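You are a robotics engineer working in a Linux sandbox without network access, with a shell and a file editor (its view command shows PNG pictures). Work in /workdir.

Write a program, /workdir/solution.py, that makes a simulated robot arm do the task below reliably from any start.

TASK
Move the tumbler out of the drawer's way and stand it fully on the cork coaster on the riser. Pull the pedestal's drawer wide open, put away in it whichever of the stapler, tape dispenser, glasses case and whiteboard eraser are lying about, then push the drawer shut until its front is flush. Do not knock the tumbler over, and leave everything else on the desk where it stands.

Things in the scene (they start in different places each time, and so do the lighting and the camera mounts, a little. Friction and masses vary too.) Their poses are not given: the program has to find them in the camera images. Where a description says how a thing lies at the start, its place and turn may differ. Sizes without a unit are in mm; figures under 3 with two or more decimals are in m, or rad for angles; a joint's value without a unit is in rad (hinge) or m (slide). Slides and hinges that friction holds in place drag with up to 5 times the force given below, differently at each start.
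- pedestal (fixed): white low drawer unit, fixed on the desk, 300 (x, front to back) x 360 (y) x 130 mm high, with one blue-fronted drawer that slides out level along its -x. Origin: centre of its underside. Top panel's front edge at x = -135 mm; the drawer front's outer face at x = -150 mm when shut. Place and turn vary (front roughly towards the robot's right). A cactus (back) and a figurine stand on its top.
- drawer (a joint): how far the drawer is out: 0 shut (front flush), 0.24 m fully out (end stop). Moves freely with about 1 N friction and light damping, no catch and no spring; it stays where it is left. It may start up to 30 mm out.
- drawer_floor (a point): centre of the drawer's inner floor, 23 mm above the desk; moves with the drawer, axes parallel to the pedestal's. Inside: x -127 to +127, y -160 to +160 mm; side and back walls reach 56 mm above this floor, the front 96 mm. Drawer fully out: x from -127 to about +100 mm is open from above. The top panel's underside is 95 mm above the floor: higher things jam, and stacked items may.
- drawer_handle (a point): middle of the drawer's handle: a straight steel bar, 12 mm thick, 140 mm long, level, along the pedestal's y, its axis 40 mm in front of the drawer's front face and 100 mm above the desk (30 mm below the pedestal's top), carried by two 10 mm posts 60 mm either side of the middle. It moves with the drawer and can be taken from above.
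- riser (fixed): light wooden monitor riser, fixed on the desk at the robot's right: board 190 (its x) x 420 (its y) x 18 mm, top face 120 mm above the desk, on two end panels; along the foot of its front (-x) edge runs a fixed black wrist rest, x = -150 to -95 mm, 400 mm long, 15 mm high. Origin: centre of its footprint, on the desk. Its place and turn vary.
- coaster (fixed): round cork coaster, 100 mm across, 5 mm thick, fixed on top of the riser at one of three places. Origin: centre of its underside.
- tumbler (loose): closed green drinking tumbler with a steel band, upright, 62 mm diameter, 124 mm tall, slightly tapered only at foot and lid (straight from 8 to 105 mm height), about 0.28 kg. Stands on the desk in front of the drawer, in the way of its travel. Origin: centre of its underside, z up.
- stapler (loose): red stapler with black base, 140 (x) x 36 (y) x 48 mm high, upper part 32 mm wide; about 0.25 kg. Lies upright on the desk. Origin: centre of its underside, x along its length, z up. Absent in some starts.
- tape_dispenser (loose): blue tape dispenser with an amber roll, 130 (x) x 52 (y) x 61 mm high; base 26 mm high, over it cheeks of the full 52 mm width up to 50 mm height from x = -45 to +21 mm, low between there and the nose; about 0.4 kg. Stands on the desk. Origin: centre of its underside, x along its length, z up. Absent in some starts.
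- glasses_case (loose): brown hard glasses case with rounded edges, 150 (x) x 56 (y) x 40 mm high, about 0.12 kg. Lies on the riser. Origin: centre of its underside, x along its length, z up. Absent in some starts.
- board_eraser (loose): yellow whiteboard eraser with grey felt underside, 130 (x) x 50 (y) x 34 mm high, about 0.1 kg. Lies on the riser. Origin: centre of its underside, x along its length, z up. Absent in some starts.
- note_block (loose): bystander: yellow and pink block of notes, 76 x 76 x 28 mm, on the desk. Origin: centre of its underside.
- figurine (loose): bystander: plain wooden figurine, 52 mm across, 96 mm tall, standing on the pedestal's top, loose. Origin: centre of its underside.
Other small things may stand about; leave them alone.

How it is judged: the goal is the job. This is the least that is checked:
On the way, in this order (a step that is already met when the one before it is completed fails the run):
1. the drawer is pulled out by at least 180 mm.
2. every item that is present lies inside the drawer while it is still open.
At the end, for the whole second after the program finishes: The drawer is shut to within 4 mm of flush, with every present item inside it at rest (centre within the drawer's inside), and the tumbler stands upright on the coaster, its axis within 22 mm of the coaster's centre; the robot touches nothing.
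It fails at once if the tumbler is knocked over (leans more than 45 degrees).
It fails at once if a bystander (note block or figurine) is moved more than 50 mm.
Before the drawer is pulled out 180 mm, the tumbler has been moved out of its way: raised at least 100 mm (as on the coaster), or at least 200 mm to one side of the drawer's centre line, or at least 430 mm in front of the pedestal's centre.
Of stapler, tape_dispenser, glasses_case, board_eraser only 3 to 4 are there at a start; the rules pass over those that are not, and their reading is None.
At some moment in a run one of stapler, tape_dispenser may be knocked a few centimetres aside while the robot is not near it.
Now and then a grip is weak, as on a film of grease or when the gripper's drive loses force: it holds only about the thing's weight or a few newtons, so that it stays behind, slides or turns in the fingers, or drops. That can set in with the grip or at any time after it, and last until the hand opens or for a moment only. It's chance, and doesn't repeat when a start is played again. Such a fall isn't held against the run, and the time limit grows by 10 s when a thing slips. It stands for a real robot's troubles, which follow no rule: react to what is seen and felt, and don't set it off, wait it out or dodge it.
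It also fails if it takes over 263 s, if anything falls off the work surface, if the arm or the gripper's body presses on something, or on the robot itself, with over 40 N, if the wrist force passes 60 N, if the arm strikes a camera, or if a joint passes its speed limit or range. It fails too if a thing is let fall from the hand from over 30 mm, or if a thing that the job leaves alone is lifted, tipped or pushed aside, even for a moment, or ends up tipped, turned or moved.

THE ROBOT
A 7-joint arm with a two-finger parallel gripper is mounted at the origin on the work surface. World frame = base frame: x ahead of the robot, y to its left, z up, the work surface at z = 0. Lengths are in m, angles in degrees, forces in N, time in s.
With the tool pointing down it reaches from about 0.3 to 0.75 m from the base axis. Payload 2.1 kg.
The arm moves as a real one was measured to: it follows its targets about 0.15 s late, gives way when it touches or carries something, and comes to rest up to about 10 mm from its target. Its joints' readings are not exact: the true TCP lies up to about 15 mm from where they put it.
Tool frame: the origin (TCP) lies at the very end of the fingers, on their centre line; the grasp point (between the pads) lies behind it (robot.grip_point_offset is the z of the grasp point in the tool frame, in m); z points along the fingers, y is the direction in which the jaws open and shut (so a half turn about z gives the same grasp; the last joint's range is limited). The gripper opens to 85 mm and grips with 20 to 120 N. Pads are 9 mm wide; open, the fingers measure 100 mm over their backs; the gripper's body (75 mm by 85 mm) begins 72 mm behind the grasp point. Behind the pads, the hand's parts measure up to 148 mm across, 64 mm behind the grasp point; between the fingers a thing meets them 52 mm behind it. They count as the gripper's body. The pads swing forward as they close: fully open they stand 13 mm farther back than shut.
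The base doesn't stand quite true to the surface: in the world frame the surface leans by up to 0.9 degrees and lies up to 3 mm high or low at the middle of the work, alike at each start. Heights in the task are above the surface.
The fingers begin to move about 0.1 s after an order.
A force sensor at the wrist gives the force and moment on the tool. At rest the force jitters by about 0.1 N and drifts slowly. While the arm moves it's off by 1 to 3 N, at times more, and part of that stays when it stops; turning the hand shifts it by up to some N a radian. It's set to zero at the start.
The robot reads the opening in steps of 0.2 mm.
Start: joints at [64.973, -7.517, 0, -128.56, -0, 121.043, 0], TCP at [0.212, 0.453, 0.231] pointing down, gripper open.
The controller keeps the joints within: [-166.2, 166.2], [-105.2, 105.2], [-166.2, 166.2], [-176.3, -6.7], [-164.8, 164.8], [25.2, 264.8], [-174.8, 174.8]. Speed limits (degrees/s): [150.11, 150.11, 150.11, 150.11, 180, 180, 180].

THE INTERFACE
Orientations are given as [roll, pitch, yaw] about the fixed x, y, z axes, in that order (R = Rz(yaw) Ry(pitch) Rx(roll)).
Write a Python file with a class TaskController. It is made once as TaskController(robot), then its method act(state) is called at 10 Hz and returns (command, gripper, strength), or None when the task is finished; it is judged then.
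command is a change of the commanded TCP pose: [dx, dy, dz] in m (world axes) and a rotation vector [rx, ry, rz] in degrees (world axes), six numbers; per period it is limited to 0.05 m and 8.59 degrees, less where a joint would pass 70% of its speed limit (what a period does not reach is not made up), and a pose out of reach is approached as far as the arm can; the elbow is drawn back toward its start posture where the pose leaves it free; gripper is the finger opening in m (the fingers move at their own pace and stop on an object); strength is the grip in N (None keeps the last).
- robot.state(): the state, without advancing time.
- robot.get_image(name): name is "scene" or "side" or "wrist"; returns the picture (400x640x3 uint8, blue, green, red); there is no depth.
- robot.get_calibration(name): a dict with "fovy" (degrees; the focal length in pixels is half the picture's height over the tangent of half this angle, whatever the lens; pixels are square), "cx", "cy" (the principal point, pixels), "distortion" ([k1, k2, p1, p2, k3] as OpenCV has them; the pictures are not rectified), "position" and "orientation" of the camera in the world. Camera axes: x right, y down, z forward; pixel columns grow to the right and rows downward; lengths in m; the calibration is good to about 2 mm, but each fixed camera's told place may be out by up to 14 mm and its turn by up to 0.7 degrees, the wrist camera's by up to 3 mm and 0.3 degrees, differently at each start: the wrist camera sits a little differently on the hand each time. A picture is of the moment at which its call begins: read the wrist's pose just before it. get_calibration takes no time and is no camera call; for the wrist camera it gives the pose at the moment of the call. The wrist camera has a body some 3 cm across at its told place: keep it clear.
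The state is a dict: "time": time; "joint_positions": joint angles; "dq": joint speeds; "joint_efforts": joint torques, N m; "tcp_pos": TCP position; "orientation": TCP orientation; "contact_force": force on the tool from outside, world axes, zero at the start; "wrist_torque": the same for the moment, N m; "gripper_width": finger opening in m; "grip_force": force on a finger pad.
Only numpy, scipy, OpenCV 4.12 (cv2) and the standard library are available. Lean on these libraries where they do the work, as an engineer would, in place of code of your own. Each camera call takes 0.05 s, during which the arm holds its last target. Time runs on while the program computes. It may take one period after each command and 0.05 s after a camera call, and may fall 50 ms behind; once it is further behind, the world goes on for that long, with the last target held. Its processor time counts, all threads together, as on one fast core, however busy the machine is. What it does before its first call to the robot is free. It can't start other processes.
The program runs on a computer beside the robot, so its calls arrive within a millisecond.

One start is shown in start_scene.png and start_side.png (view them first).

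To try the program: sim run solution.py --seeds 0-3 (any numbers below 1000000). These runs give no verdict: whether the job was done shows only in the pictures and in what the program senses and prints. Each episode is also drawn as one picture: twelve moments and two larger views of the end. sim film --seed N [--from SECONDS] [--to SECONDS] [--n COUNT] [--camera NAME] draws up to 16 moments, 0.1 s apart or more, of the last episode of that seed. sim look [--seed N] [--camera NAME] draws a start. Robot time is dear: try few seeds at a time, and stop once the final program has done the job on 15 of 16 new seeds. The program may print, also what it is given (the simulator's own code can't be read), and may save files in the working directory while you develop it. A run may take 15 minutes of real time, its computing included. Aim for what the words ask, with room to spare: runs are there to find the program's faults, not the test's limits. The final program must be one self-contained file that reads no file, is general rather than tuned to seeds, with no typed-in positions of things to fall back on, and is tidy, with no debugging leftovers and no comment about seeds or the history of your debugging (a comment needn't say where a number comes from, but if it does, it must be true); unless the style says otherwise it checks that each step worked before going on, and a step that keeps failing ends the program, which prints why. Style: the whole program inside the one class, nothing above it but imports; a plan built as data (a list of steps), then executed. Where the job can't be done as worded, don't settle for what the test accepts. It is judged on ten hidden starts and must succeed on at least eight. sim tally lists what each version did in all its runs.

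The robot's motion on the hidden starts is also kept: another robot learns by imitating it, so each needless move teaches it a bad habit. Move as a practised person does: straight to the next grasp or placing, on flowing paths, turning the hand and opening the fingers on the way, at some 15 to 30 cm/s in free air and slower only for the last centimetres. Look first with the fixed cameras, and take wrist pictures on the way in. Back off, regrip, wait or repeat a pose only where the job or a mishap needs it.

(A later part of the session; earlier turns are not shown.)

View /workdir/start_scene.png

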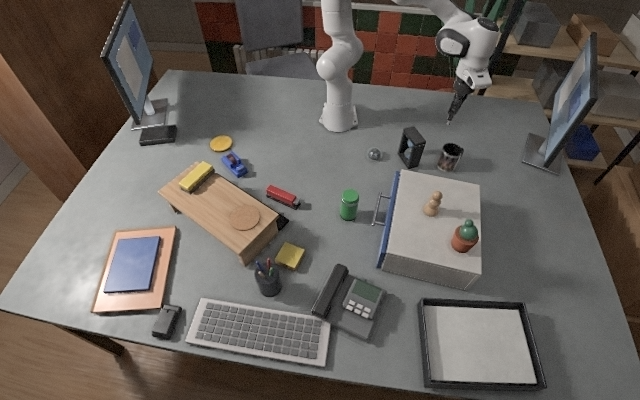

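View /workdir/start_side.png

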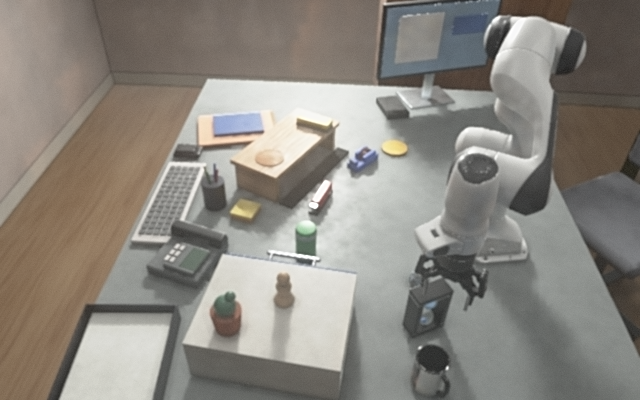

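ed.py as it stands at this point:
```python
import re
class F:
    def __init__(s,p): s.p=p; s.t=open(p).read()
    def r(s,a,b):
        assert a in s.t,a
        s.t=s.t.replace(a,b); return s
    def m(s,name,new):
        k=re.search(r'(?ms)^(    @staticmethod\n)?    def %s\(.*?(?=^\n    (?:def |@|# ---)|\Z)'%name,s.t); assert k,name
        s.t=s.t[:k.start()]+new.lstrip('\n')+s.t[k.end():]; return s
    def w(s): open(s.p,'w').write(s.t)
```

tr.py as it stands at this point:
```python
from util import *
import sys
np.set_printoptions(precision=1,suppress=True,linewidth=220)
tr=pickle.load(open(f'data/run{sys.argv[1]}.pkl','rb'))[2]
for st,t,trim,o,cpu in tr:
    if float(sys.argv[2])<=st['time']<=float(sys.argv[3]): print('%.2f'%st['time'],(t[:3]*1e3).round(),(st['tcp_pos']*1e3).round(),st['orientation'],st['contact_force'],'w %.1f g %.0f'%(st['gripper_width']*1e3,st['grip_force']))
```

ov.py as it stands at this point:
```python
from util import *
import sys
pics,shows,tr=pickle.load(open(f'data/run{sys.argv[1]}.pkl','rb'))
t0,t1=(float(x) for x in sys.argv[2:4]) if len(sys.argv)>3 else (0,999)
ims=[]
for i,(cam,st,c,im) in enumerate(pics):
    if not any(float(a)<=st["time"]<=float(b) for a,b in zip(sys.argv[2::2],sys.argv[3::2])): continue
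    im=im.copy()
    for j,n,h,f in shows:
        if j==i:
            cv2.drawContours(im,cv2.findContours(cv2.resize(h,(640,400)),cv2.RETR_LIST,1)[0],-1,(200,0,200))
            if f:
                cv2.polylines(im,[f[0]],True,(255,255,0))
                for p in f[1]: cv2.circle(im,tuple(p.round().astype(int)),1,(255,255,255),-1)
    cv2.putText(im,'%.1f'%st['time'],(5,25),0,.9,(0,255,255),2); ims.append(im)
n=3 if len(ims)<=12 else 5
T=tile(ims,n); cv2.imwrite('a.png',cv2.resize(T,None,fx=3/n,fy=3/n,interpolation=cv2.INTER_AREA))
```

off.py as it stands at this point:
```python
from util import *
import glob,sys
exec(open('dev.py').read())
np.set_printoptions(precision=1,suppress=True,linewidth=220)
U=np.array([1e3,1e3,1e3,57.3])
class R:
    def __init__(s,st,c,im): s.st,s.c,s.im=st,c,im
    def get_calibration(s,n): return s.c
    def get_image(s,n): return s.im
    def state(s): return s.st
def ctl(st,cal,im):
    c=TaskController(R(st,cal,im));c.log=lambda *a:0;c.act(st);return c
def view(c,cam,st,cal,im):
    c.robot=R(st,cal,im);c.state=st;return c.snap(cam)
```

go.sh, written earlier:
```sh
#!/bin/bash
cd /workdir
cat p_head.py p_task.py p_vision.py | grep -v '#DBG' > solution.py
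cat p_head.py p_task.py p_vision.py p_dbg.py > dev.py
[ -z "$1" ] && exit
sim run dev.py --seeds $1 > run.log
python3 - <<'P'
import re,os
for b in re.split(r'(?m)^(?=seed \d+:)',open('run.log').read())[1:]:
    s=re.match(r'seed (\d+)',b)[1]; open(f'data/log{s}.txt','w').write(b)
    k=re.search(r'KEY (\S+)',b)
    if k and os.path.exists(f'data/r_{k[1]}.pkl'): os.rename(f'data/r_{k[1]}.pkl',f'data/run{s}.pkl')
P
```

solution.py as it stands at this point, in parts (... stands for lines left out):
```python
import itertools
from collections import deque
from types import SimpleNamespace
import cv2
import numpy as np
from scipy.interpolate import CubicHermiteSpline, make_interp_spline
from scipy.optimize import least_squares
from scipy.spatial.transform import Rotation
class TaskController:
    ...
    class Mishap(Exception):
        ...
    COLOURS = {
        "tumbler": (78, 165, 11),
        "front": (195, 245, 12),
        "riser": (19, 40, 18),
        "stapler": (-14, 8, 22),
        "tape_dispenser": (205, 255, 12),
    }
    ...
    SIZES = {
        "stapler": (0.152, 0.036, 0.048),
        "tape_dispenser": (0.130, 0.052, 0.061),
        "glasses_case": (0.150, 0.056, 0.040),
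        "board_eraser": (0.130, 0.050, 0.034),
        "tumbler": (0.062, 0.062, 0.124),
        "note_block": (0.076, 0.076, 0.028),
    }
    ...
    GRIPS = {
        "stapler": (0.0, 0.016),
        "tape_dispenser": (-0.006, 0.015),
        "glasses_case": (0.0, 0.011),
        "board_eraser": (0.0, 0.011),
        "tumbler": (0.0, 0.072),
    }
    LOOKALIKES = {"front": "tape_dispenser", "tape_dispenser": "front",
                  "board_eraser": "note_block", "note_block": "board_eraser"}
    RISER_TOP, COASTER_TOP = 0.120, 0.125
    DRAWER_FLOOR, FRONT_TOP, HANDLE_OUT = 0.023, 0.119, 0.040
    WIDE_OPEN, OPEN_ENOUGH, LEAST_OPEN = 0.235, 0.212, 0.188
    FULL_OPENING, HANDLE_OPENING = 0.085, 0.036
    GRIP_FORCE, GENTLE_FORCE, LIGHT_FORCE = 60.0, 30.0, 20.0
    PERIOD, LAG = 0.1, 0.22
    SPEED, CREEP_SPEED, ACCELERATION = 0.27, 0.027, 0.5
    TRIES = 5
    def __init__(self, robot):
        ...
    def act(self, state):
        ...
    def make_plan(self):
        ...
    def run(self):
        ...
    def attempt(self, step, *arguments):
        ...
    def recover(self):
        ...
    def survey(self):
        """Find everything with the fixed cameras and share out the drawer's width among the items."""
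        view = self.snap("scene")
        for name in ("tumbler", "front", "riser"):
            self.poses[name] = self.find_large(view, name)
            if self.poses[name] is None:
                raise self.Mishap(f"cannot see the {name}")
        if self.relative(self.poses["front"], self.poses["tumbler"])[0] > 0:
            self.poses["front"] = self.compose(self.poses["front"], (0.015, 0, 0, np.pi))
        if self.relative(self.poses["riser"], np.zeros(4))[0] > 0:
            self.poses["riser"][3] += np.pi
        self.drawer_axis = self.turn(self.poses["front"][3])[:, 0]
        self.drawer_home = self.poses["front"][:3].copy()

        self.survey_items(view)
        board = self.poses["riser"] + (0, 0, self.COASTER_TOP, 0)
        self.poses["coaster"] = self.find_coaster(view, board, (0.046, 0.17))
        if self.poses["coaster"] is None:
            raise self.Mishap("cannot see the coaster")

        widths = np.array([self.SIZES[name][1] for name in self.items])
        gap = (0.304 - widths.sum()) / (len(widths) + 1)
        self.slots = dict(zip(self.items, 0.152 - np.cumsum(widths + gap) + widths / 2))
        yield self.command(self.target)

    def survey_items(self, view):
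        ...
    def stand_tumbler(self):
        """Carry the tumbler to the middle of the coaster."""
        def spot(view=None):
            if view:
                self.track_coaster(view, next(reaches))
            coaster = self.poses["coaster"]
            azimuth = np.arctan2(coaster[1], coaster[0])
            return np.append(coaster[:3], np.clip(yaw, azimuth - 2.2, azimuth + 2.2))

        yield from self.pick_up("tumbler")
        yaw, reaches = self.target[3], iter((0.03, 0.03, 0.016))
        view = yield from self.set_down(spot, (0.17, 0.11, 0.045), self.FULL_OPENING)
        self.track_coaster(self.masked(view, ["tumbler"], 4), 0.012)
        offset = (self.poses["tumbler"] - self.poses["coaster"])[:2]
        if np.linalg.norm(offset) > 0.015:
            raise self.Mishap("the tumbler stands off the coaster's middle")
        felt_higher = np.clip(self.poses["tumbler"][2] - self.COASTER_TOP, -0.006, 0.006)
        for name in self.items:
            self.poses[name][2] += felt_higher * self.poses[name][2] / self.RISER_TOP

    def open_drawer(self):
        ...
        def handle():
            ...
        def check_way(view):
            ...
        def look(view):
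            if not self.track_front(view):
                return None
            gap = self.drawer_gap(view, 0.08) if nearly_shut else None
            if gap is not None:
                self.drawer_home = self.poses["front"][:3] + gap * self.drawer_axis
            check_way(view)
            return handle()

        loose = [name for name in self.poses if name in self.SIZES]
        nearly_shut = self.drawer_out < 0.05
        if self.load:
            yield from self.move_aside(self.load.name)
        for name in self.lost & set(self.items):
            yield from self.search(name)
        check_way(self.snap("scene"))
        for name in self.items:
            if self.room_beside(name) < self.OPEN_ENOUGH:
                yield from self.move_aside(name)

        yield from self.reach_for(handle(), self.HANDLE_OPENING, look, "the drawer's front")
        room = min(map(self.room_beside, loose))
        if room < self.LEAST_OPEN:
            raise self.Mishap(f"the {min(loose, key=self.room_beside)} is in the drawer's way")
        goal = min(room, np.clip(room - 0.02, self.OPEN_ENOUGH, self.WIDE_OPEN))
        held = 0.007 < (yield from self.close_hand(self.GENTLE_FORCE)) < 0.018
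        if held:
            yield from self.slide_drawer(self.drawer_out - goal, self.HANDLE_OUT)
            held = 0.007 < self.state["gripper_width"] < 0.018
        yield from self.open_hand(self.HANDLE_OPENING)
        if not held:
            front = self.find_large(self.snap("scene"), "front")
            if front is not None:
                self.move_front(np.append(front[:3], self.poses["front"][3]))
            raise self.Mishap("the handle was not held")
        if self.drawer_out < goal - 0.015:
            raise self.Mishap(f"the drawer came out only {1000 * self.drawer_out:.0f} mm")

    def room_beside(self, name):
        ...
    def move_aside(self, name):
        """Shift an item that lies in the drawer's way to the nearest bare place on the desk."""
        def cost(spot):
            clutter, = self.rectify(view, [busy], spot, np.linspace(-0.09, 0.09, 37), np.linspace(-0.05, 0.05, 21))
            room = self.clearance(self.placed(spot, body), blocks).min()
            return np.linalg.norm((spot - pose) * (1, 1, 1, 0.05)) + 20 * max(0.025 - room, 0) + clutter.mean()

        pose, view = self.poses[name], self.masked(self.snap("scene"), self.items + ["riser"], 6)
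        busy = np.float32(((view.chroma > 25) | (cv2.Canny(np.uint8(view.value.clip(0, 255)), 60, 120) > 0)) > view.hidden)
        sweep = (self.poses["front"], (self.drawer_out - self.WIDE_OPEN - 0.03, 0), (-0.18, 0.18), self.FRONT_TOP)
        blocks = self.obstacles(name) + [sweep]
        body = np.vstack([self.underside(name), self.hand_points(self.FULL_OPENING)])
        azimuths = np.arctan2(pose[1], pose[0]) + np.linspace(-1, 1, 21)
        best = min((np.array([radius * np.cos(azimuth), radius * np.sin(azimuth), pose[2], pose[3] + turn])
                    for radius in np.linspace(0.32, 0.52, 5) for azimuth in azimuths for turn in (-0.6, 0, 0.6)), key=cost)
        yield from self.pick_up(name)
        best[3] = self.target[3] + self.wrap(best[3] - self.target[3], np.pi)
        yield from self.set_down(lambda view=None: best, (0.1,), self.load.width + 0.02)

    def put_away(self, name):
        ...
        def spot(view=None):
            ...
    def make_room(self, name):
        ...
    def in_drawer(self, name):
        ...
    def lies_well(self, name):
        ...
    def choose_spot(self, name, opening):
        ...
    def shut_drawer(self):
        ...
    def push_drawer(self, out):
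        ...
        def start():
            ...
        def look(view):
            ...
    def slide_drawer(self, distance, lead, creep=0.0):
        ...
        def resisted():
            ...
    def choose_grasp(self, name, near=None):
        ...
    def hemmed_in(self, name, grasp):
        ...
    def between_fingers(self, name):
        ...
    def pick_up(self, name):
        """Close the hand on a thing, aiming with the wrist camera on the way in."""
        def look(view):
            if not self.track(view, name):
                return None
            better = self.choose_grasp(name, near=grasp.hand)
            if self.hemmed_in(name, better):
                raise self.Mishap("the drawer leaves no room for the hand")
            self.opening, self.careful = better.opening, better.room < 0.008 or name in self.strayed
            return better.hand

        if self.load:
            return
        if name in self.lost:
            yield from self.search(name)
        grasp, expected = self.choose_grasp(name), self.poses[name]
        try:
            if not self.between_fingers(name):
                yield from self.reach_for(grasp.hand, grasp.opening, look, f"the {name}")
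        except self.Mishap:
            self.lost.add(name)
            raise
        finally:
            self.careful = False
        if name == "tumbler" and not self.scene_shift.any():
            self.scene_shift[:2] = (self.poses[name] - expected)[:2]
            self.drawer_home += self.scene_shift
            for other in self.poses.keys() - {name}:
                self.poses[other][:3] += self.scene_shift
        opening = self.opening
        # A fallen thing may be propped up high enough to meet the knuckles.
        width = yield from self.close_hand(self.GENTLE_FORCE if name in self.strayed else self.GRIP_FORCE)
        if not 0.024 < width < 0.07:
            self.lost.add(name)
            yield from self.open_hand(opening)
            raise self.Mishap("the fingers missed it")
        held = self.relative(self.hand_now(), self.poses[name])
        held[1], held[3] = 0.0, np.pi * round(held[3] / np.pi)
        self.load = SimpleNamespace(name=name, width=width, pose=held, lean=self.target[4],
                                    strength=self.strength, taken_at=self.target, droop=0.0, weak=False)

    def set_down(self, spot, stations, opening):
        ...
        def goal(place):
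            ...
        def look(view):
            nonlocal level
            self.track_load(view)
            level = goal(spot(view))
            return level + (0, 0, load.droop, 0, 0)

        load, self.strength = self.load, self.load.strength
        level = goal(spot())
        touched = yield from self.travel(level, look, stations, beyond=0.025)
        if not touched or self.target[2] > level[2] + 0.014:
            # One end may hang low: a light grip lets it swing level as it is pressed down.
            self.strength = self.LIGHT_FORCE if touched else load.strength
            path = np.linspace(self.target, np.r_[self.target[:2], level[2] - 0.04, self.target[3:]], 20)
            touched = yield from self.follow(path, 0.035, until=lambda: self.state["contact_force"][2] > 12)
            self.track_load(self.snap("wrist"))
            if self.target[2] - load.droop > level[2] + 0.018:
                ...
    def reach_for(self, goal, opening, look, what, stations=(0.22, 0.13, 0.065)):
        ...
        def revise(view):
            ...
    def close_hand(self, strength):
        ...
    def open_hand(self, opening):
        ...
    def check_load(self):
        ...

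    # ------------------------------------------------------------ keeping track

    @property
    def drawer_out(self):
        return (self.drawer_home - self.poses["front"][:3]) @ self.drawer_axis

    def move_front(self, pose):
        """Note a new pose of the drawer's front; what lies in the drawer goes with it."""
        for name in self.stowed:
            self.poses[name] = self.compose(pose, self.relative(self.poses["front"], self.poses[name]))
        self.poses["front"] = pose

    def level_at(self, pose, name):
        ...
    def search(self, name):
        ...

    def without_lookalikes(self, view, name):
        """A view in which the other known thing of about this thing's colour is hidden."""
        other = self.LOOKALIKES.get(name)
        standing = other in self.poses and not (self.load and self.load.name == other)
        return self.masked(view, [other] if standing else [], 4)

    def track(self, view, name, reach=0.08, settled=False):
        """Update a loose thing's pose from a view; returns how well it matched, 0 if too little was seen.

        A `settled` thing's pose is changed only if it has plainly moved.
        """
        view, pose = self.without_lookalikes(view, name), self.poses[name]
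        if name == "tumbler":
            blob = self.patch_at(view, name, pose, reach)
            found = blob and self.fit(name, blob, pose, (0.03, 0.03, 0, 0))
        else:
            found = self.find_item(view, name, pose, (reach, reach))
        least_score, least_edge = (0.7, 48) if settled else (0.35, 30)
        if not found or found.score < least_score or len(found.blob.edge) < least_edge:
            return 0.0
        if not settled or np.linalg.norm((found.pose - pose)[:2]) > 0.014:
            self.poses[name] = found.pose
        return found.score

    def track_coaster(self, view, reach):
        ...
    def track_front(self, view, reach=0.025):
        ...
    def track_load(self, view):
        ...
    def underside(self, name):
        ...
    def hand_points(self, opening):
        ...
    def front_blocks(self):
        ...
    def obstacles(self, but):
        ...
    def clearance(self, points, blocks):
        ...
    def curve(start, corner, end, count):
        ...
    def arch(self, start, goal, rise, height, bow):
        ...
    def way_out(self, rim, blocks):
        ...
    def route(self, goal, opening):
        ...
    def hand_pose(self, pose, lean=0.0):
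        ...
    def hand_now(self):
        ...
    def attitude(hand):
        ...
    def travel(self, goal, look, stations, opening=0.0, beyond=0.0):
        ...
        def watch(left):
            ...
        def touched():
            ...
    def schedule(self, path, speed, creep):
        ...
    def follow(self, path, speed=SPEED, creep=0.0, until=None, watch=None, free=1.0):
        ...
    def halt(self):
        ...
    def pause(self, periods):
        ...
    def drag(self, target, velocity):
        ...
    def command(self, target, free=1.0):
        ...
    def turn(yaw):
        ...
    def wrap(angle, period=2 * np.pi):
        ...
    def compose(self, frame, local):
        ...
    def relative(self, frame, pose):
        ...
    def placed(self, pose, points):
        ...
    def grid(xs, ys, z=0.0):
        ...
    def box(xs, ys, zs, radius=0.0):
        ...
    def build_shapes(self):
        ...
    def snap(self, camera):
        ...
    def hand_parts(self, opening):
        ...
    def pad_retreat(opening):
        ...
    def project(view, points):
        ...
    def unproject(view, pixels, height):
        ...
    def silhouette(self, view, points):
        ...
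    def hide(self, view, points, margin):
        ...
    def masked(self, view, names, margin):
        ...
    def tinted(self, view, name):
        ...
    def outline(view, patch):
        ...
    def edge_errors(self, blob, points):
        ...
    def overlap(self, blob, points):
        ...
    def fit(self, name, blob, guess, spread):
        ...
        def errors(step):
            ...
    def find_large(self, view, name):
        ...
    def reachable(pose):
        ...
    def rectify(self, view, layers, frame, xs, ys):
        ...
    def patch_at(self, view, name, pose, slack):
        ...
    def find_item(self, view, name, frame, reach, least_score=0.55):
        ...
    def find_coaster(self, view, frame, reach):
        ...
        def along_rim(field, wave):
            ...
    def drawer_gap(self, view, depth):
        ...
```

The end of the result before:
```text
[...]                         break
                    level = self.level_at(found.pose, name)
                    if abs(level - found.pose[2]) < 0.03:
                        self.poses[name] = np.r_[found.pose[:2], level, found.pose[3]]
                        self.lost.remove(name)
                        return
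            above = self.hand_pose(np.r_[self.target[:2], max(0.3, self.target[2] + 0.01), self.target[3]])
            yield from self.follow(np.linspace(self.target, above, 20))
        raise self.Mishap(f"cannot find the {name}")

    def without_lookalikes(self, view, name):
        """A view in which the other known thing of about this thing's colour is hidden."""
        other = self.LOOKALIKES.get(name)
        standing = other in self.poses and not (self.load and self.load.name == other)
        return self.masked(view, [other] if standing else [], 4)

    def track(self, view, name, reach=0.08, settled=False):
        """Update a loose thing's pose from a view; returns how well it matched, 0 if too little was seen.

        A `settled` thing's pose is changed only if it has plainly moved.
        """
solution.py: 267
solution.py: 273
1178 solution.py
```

```bash
cd /workdir; python3 - <<'E'
from ed import F
t=F('p_task.py')
t.r("            if self.target[2] - load.droop > level[2] + 0.018:","            if load.name in self.items and self.target[2] - load.droop > level[2] + 0.026:")
t.r('''        busy = np.float32(((view.chroma > 25) | (cv2.Canny(np.uint8(view.value.clip(0, 255)), 60, 120) > 0)) > view.hidden)
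''','''        edges = cv2.Canny(np.uint8(view.value.clip(0, 255)), 60, 120)
        busy = np.float32(((view.chroma > 25) | (edges > 0)) & (view.hidden == 0))
''').r('''        best = min((np.array([radius * np.cos(azimuth), radius * np.sin(azimuth), pose[2], pose[3] + turn])
                    for radius in np.linspace(0.32, 0.52, 5) for azimuth in azimuths for turn in (-0.6, 0, 0.6)), key=cost)
''','''        spots = [np.array([radius * np.cos(azimuth), radius * np.sin(azimuth), pose[2], pose[3] + turn])
                 for radius in np.linspace(0.32, 0.52, 5) for azimuth in azimuths for turn in (-0.6, 0, 0.6)]
        best = min(spots, key=cost)
''')
t.r('''                self.move_front(np.append(front[:3], self.poses["front"][3]))
            raise self.Mishap("the handle was not held")
        if self.drawer_out < goal - 0.015:
            raise self.Mishap(f"the drawer came out only {1000 * self.drawer_out:.0f} mm")
''','''                self.move_front(self.facing(front, self.drawer_axis))
        if self.drawer_out < max(goal - 0.015, self.LEAST_OPEN - 0.003):
            cause = "" if held else "the handle was not held, "
            raise self.Mishap(f"{cause}the drawer came out only {1000 * self.drawer_out:.0f} mm")
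''').r('''        if self.relative(self.poses["front"], self.poses["tumbler"])[0] > 0:
            self.poses["front"] = self.compose(self.poses["front"], (0.015, 0, 0, np.pi))
''','''        self.poses["front"] = self.facing(self.poses["front"], (self.poses["front"] - self.poses["tumbler"])[:3])
''').r('''    def move_front(''','''    def facing(self, front, inward):
        """Of the two poses that fit the drawer's front alike, the one whose x axis points `inward`."""
        return front if self.turn(front[3])[:, 0] @ inward > 0 else self.compose(front, (0.015, 0, 0, np.pi))

    def move_front(''')
t.w()
E
./go.sh; sim run solution.py --seeds 1000-1007 | tee final1.log | sed 's/(forces.*limit)//'
```

```text
seed 1000: ran (55.5 s, 0.15 s of it while the program computed)
  peaks : {'wrist_N': 17.41, 'joint_speed': 0.44}
  printed:
    Done: the tumbler is on the coaster and the drawer is shut on tape_dispenser, board_eraser, glasses_case, stapler
seed 1001: ran (14.8 s, 0.15 s of it while the program computed)
  peaks : {'wrist_N': 16.63, 'joint_speed': 0.41}
  printed:
    3.4 s, stand_tumbler: the hand met something on its way down to the tumbler
    5.7 s, stand_tumbler: the hand met something on its way down to the tumbler
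    8.1 s, stand_tumbler: the hand met something on its way down to the tumbler
    10.5 s, stand_tumbler: the hand met something on its way down to the tumbler
    12.9 s, stand_tumbler: the hand met something on its way down to the tumbler
    Giving up: stand_tumbler failed 5 times, for the reasons above
seed 1002: ran (56.01 s, 0.16 s of it while the program computed)
  peaks : {'wrist_N': 16.48, 'joint_speed': 0.51}
  printed:
    Done: the tumbler is on the coaster and the drawer is shut on tape_dispenser, board_eraser, glasses_case, stapler
seed 1003: ran (59.31 s, 0.16 s of it while the program computed)
  peaks : {'wrist_N': 16.28, 'joint_speed': 0.47}
  printed:
    Done: the tumbler is on the coaster and the drawer is shut on tape_dispenser, board_eraser, glasses_case, stapler
seed 1004: ran (49.01 s, 0.16 s of it while the program computed)
  peaks : {'wrist_N': 17.12, 'joint_speed': 0.49}
  printed:
    Done: the tumbler is on the coaster and the drawer is shut on tape_dispenser, board_eraser, stapler
seed 1005: ran (40.98 s, 0.13 s of it while the program computed)
  peaks : {'wrist_N': 17.66, 'joint_speed': 0.42}
  printed:
    Done: the tumbler is on the coaster and the drawer is shut on board_eraser, glasses_case
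seed 1006: ran (47.7 s, 0.15 s of it while the program computed)
  peaks : {'wrist_N': 15.01, 'joint_speed': 0.43}
  printed:
    Done: the tumbler is on the coaster and the drawer is shut on tape_dispenser, glasses_case, stapler
seed 1007: ran (49.92 s, 0.17 s of it while the program computed)
  peaks : {'wrist_N': 15.46, 'joint_speed': 0.42}
  printed:
    Done: the tumbler is on the coaster and the drawer is shut on tape_dispenser, board_eraser, stapler
seed 1000 drawn, picture: /workdir/pics/film_142_1000.png
seed 1001 drawn, picture: /workdir/pics/film_142_1001.png
seed 1002 drawn, picture: /workdir/pics/film_142_1002.png
seed 1003 drawn, picture: /workdir/pics/film_142_1003.png
seed 1004 drawn, picture: /workdir/pics/film_142_1004.png
seed 1005 drawn, picture: /workdir/pics/film_142_1005.png
seed 1006 drawn, picture: /workdir/pics/film_142_1006.png
seed 1007 drawn, picture: /workdir/pics/film_142_1007.png
8 run
```

```bash
cd /workdir; printf '\n    TRIES = 1\n' > p_one.py; ./go.sh 1001 p_one.py; cat data/log1001.txt; python3 tr.py 1001 2 3.6; python3 ov.py 1001 1 5
```

View /workdir/a.png

View /workdir/pics/film_142_1005.png

```text
seed 1001: ran (5.29 s, 0.14 s of it while the program computed)
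  peaks (forces smoothed over 0.04 s; joint_speed as a share of its limit): {'wrist_N': 16.57, 'joint_speed': 0.41}
  printed:
    0.00 STEP survey
    0.17 survey tumbler [632.6 57.4 0.0 92.1] front [598.7 227.2 0.0 97.4] riser [551.3 -424.1 0.0 325.0] stapler [345.2 -325.0 0.0 410.3] tape_dispenser [467.1 -58.9 0.0 428.3] glasses_case [529.9 -408.6 120.0 325.7] board_eraser [622.9 -303.7 120.0 502.9] note_block [732.1 -116.3 0.0 487.4] coaster [470.7 -521.5 125.0 325.0]
    0.34 STEP stand_tumbler
    0.34 route 2 0.233 0.060 -0.003
    2.59   track tumbler [655.4 56.0 0.0 92.1] 0.944 2.117 72 
    2.59    grasp [655.4 56.0 65.9 74.4 0.0] 0.085 0.079
    2.94   track tumbler [698.1 60.8 0.0 92.1] 0.422 167.662 58 
    2.94    grasp [698.1 60.8 65.9 74.4 0.0] 0.085 0.080
    3.19   track tumbler [694.2 53.0 0.0 92.1] 0.361 255.400 59 
    3.19    grasp [694.2 53.0 65.9 74.4 0.0] 0.085 0.077
    3.4 s, stand_tumbler: the hand met something on its way down to the tumbler
    Giving up: stand_tumbler failed 1 times, for the reasons above
    KEY 1.25531
seed 1001 drawn, picture: /workdir/pics/film_143_1001.png
1 run
2.04 [482. 137. 233.] [433. 172. 236.] [179.9  -0.5  70. ] [-0.6 -0.4 -0.2] w 84.9 g 0
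2.14 [505. 123. 232.] [457. 154. 235.] [179.5   0.1  70.6] [1.  0.4 0.2] w 84.9 g 0
2.24 [528. 109. 231.] [481. 139. 234.] [179.3   0.2  71. ] [-0.7  0.2  0.1] w 84.9 g 0
2.34 [552.  96. 228.] [505. 125. 234.] [179.1   0.1  71.4] [-0.2 -1.4 -0.3] w 84.9 g 0
2.44 [587.  79. 218.] [529. 111. 234.] [179.1  -0.   71.8] [-0.4 -0.9  0.7] w 84.9 g 0
2.59 [616.  68. 205.] [561.  93. 230.] [179.3   0.1  72.3] [-0.2 -1.1  1.3] w 84.9 g 0
2.69 [639.  60. 186.] [582.  83. 224.] [179.2   0.2  72.7] [-1.  -0.5  1.1] w 84.9 g 0
2.79 [651.  56. 148.] [612.  69. 215.] [178.9   0.1  73. ] [1.3 0.1 2.4] w 84.9 g 0
2.94 [669.  58. 128.] [648.  54. 183.] [179.5   0.7  73.4] [ 2.8 -0.2  0.9] w 84.9 g 0
3.04 [682.  59. 112.] [656.  53. 151.] [-179.7    1.2   73.8] [-0.1  0.5 -0.4] w 84.9 g 0
3.19 [689.  57. 105.] [668.  58. 113.] [-179.2    1.5   74.2] [ 0.4  1.2 -2.3] w 84.9 g 0
3.29 [692.  55.  96.] [680.  60. 112.] [-179.6    1.2   74.3] [1.1 0.9 0.9] w 84.9 g 0
3.39 [688.  58. 111.] [688.  58. 111.] [-180.     0.8   74.1] [-4.4  2.1 16.5] w 85.1 g 10
3.49 [688.  58. 111.] [692.  57. 111.] [-180.     0.3   73.9] [-2.7  1.1 12.8] w 85.1 g 6
3.59 [688.  58. 111.] [692.  57. 112.] [-179.9   -0.1   73.8] [-0.5 -0.7  1.4] w 84.9 g 1
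```

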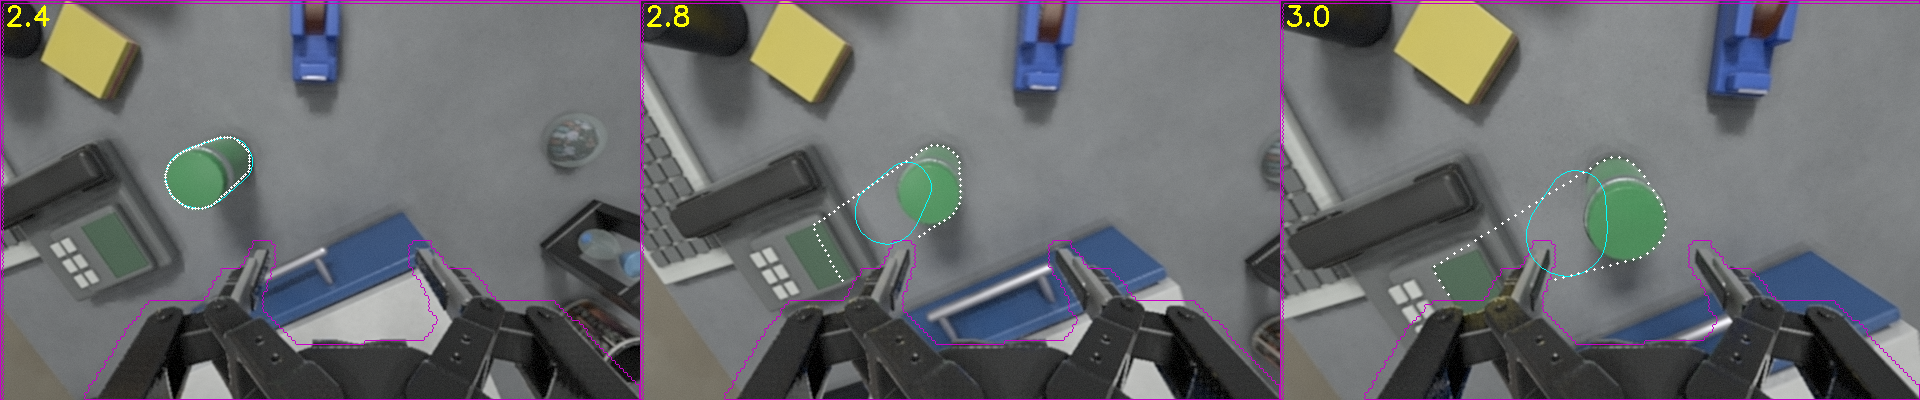

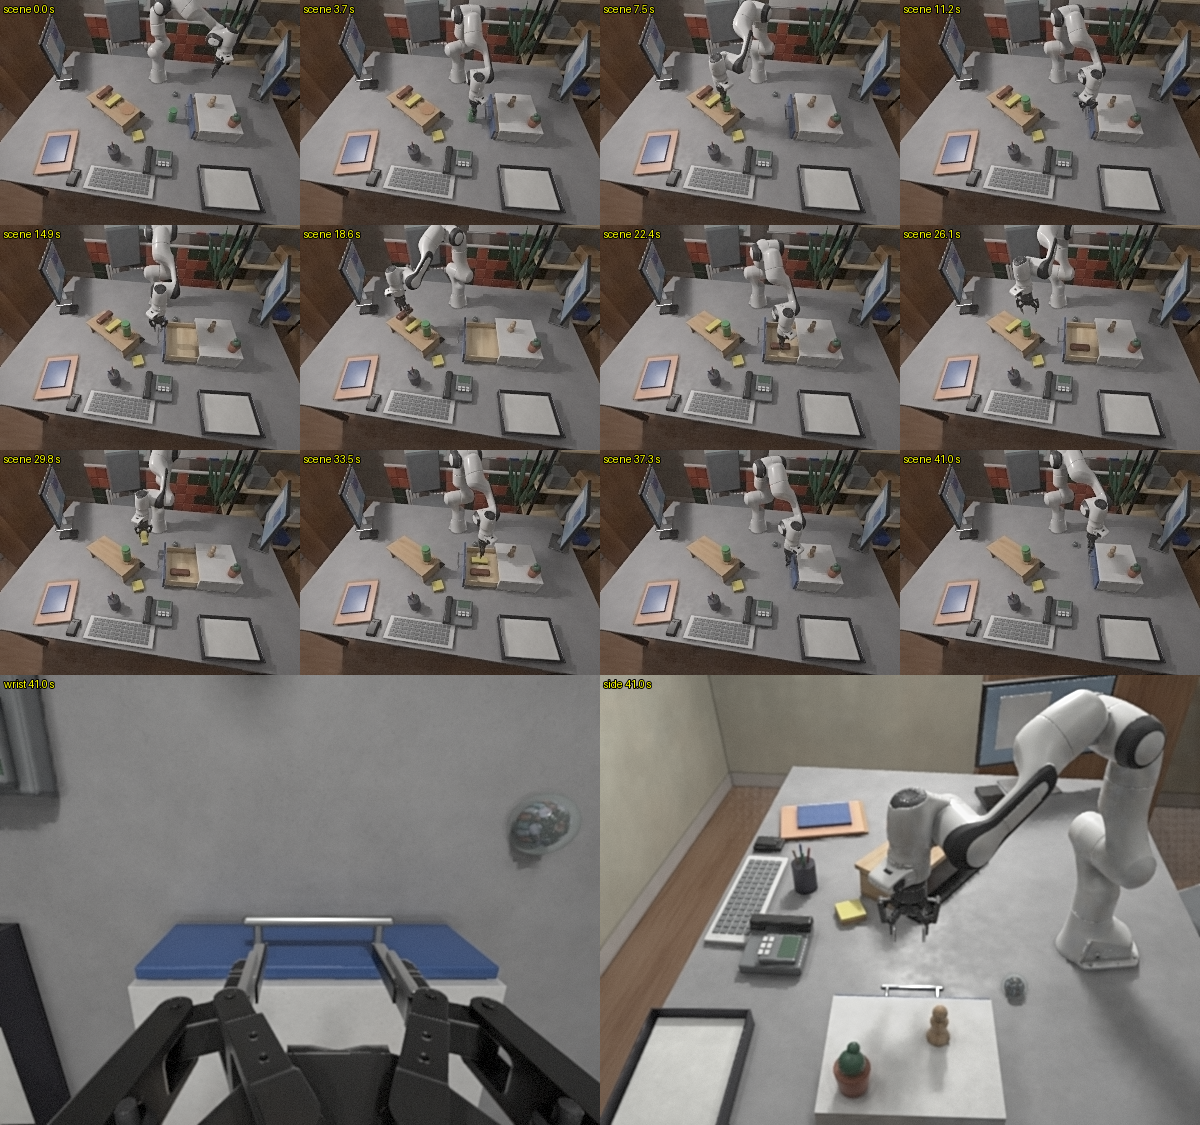

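```bash
cd /workdir; python3 - <<'E'
from ed import F
v=F('p_vision.py')
v.m('patch_at','''
    def tinted_near(self, view, name, pose, slack):
        """Mask of a thing's colour within `slack` of where it is expected."""
        shape, margin = self.shapes[name], (slack, slack, 0.003)
        room = self.placed(pose, self.box(*np.c_[shape.min(0) - margin, shape.max(0) + margin]))
        return self.tinted(view, name) & cv2.fillConvexPoly(np.zeros_like(view.hidden), self.silhouette(view, room), 1)

    def patch_at(self, view, name, pose, slack):
        """Outline of a thing's colour within `slack` of where it is expected, without specks, or None."""
        mask = self.tinted_near(view, name, pose, slack)
        if name == "front" and mask.any():
            # Its blue is mirrored faintly by the desk and the handle.
            mask &= view.chroma > 0.45 * np.median(view.chroma[mask > 0])
        mask = cv2.medianBlur(mask, 3)
        _, labels, stats, _ = cv2.connectedComponentsWithStats(mask)
        sizes = stats[:, cv2.CC_STAT_AREA]
        return self.outline(view, mask & (sizes > 0.08 * sizes[1:].sum())[labels])

    def find_tumbler(self, view, pose, reach):
        """Best fit of the tumbler within `reach` of `pose`, or None: it is the most vividly green patch there."""
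        mask = cv2.medianBlur(self.tinted_near(view, "tumbler", pose, reach), 3)
        if not mask.any():
            return None
        vivid, fits = np.percentile(view.chroma[mask > 0], 90), []
        for share in (0.25, 0.6):
            part = mask & (view.chroma > share * vivid)
            _, labels = cv2.connectedComponents(cv2.dilate(part, np.ones((7, 7), np.uint8)))
            strongest = np.bincount(labels[part > 0], view.chroma[part > 0] ** 2).argmax()
            blob = self.outline(view, part & (labels == strongest))
            if blob:
                fits.append(self.fit("tumbler", blob, pose, (0.03, 0.03, 0, 0)))
        return max((fit for fit in fits if fit.score > 0.65), key=lambda fit: fit.score, default=None)
''').w()
t=F('p_task.py')
t.r('''            blob = self.patch_at(view, name, pose, reach)
            found = blob and self.fit(name, blob, pose, (0.03, 0.03, 0, 0))
''','''            found = self.find_tumbler(view, pose, reach)
''').r("reach=0.08, settled=False)","reach=0.08, settled=False, least_score=0.0)").r("else (0.35, 30)","else (least_score, 30)")
t.r('''            if not self.track(view, name):
                return None
            better''','''            scores.append(self.track(view, name, least_score=max(scores) - 0.2))
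            if not scores[-1]:
                return None
            better''').r("grasp, expected = self.choose_grasp(name), self.poses[name]","grasp, expected, scores = self.choose_grasp(name), self.poses[name], [0.0]").w()
E
./go.sh; cat > t5.py <<'E'
from off import *
for f in sorted(glob.glob('data/run*.pkl')):
    try: pics,shows,tr=pickle.load(open(f,'rb'))
    except Exception: continue
    c=ctl(*pics[0][1:]);o=[]
    for j,n,h,fd in shows:
        if n=='tumbler' and fd and len(fd[2])==4 and pics[j][0]=='wrist':
            g=c.find_tumbler(view(c,*pics[j]),fd[2],.08 if fd[2][2]<.05 else .02);o.append('%.2f/%d/%d'%(g.score,np.linalg.norm((g.pose-fd[2])[:2])*1e3,len(g.blob.edge)) if g else 'NONE')
    print(f[8:-4],*o)
E
python3 t5.py
```

```text
0 0.94/0/72 0.94/1/72 0.96/1/72 0.97/0/49
0a 0.90/1/72 0.94/1/72 0.96/1/72 0.97/1/50
0b 0.94/0/72 0.94/1/72 0.96/1/72 0.97/0/49
1 0.96/1/72 0.94/0/72 0.97/0/72 0.96/2/53
1001 0.93/0/72 0.94/47/72 0.95/45/72
14 0.95/0/72 0.96/0/72 0.97/0/72 0.95/0/57
15 0.96/0/72 0.96/0/72 0.94/0/72 0.96/3/58
16 0.94/0/72 0.94/0/72 0.90/0/72 0.95/4/56
2 0.94/1/72 0.95/1/72 0.96/1/72 0.96/2/51
20 0.94/0/72 0.96/0/72 0.97/0/72 0.97/0/57
22 0.92/0/72 0.92/0/72 0.95/0/72 0.93/0/62
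29 0.93/0/72 0.96/0/72 0.96/0/72 0.97/3/52
3 0.93/1/72 0.95/1/72 0.96/1/72 0.97/5/59
37 0.89/0/72 0.93/0/72 0.95/0/72 0.95/5/57
4 0.92/2/72 0.93/1/72 0.95/1/72 0.92/2/72
45 0.94/0/72 0.95/0/72 0.96/0/72 0.95/0/61
5 0.93/0/72 0.95/0/72 0.94/0/72 0.92/6/72
60 0.93/0/72 0.94/0/72 0.95/0/72 0.93/5/69
65 0.94/0/72 0.93/0/72 0.95/0/72 0.92/0/57
7 0.94/0/72 0.95/0/72 0.97/0/72 0.97/7/52
9 0.94/0/72 0.95/0/72 0.97/0/72 0.96/0/67 0.96/0/72 0.96/0/72 0.97/0/72 0.96/1/55
```

```bash
cd /workdir; sed -i 's/norm(offset) > 0.015/norm(offset) > 0.017/' p_task.py; ./go.sh; md5sum solution.py; sim run solution.py --seeds 1001 | sed 's/(forces.*limit)//'; sim run solution.py --seeds 2000-2007 | tee final2.log | sed 's/(forces.*limit)//' | grep -v -e drawn -e printed
```

```text
57ca3b3412931481c17fc5ef4e2fbaef  solution.py
seed 1001: ran (64.24 s, 0.24 s of it while the program computed)
  peaks : {'wrist_N': 16.67, 'joint_speed': 0.45}
  printed:
    4.6 s, stand_tumbler: the grip on the tumbler is weak
    Done: the tumbler is on the coaster and the drawer is shut on tape_dispenser, board_eraser, glasses_case, stapler
seed 1001 drawn, picture: /workdir/pics/film_144_1001.png
1 run
seed 2000: ran (63.83 s, 0.28 s of it while the program computed)
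  peaks : {'wrist_N': 18.11, 'joint_speed': 0.48}
    Done: the tumbler is on the coaster and the drawer is shut on tape_dispenser, board_eraser, glasses_case, stapler
seed 2001: ran (60.16 s, 0.16 s of it while the program computed)
  peaks : {'wrist_N': 18.01, 'joint_speed': 0.57}
    17.4 s, put_away board_eraser: the hand met something on its way down to the board_eraser
    49.6 s, shut_drawer: the drawer is not flush
    54.2 s, shut_drawer: the drawer is not flush
    Done: the tumbler is on the coaster and the drawer is shut on tape_dispenser, board_eraser, stapler
seed 2002: ran (57.61 s, 0.16 s of it while the program computed)
  peaks : {'wrist_N': 16.61, 'joint_speed': 0.48}
    Done: the tumbler is on the coaster and the drawer is shut on tape_dispenser, board_eraser, glasses_case, stapler
seed 2003: ran (58.13 s, 0.17 s of it while the program computed)
  peaks : {'wrist_N': 15.97, 'joint_speed': 0.41}
    Done: the tumbler is on the coaster and the drawer is shut on tape_dispenser, board_eraser, glasses_case, stapler
seed 2004: ran (58.1 s, 0.15 s of it while the program computed)
  peaks : {'wrist_N': 14.57, 'joint_speed': 0.39}
    Done: the tumbler is on the coaster and the drawer is shut on tape_dispenser, board_eraser, glasses_case, stapler
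seed 2005: ran (64.64 s, 0.14 s of it while the program computed)
  peaks : {'wrist_N': 16.83, 'joint_speed': 0.4}
    18.6 s, put_away glasses_case: the hand met something on its way down to the glasses_case
    Done: the tumbler is on the coaster and the drawer is shut on tape_dispenser, board_eraser, glasses_case, stapler
seed 2006: ran (60.1 s, 0.15 s of it while the program computed)
  peaks : {'wrist_N': 48.03, 'joint_speed': 0.42}
    38.6 s, put_away tape_dispenser: the grip on the tape_dispenser is weak
    Done: the tumbler is on the coaster and the drawer is shut on tape_dispenser, board_eraser, glasses_case, stapler
seed 2007: ran (48.13 s, 0.13 s of it while the program computed)
  peaks : {'wrist_N': 16.22, 'joint_speed': 0.42}
    Done: the tumbler is on the coaster and the drawer is shut on board_eraser, glasses_case, stapler
8 run
```

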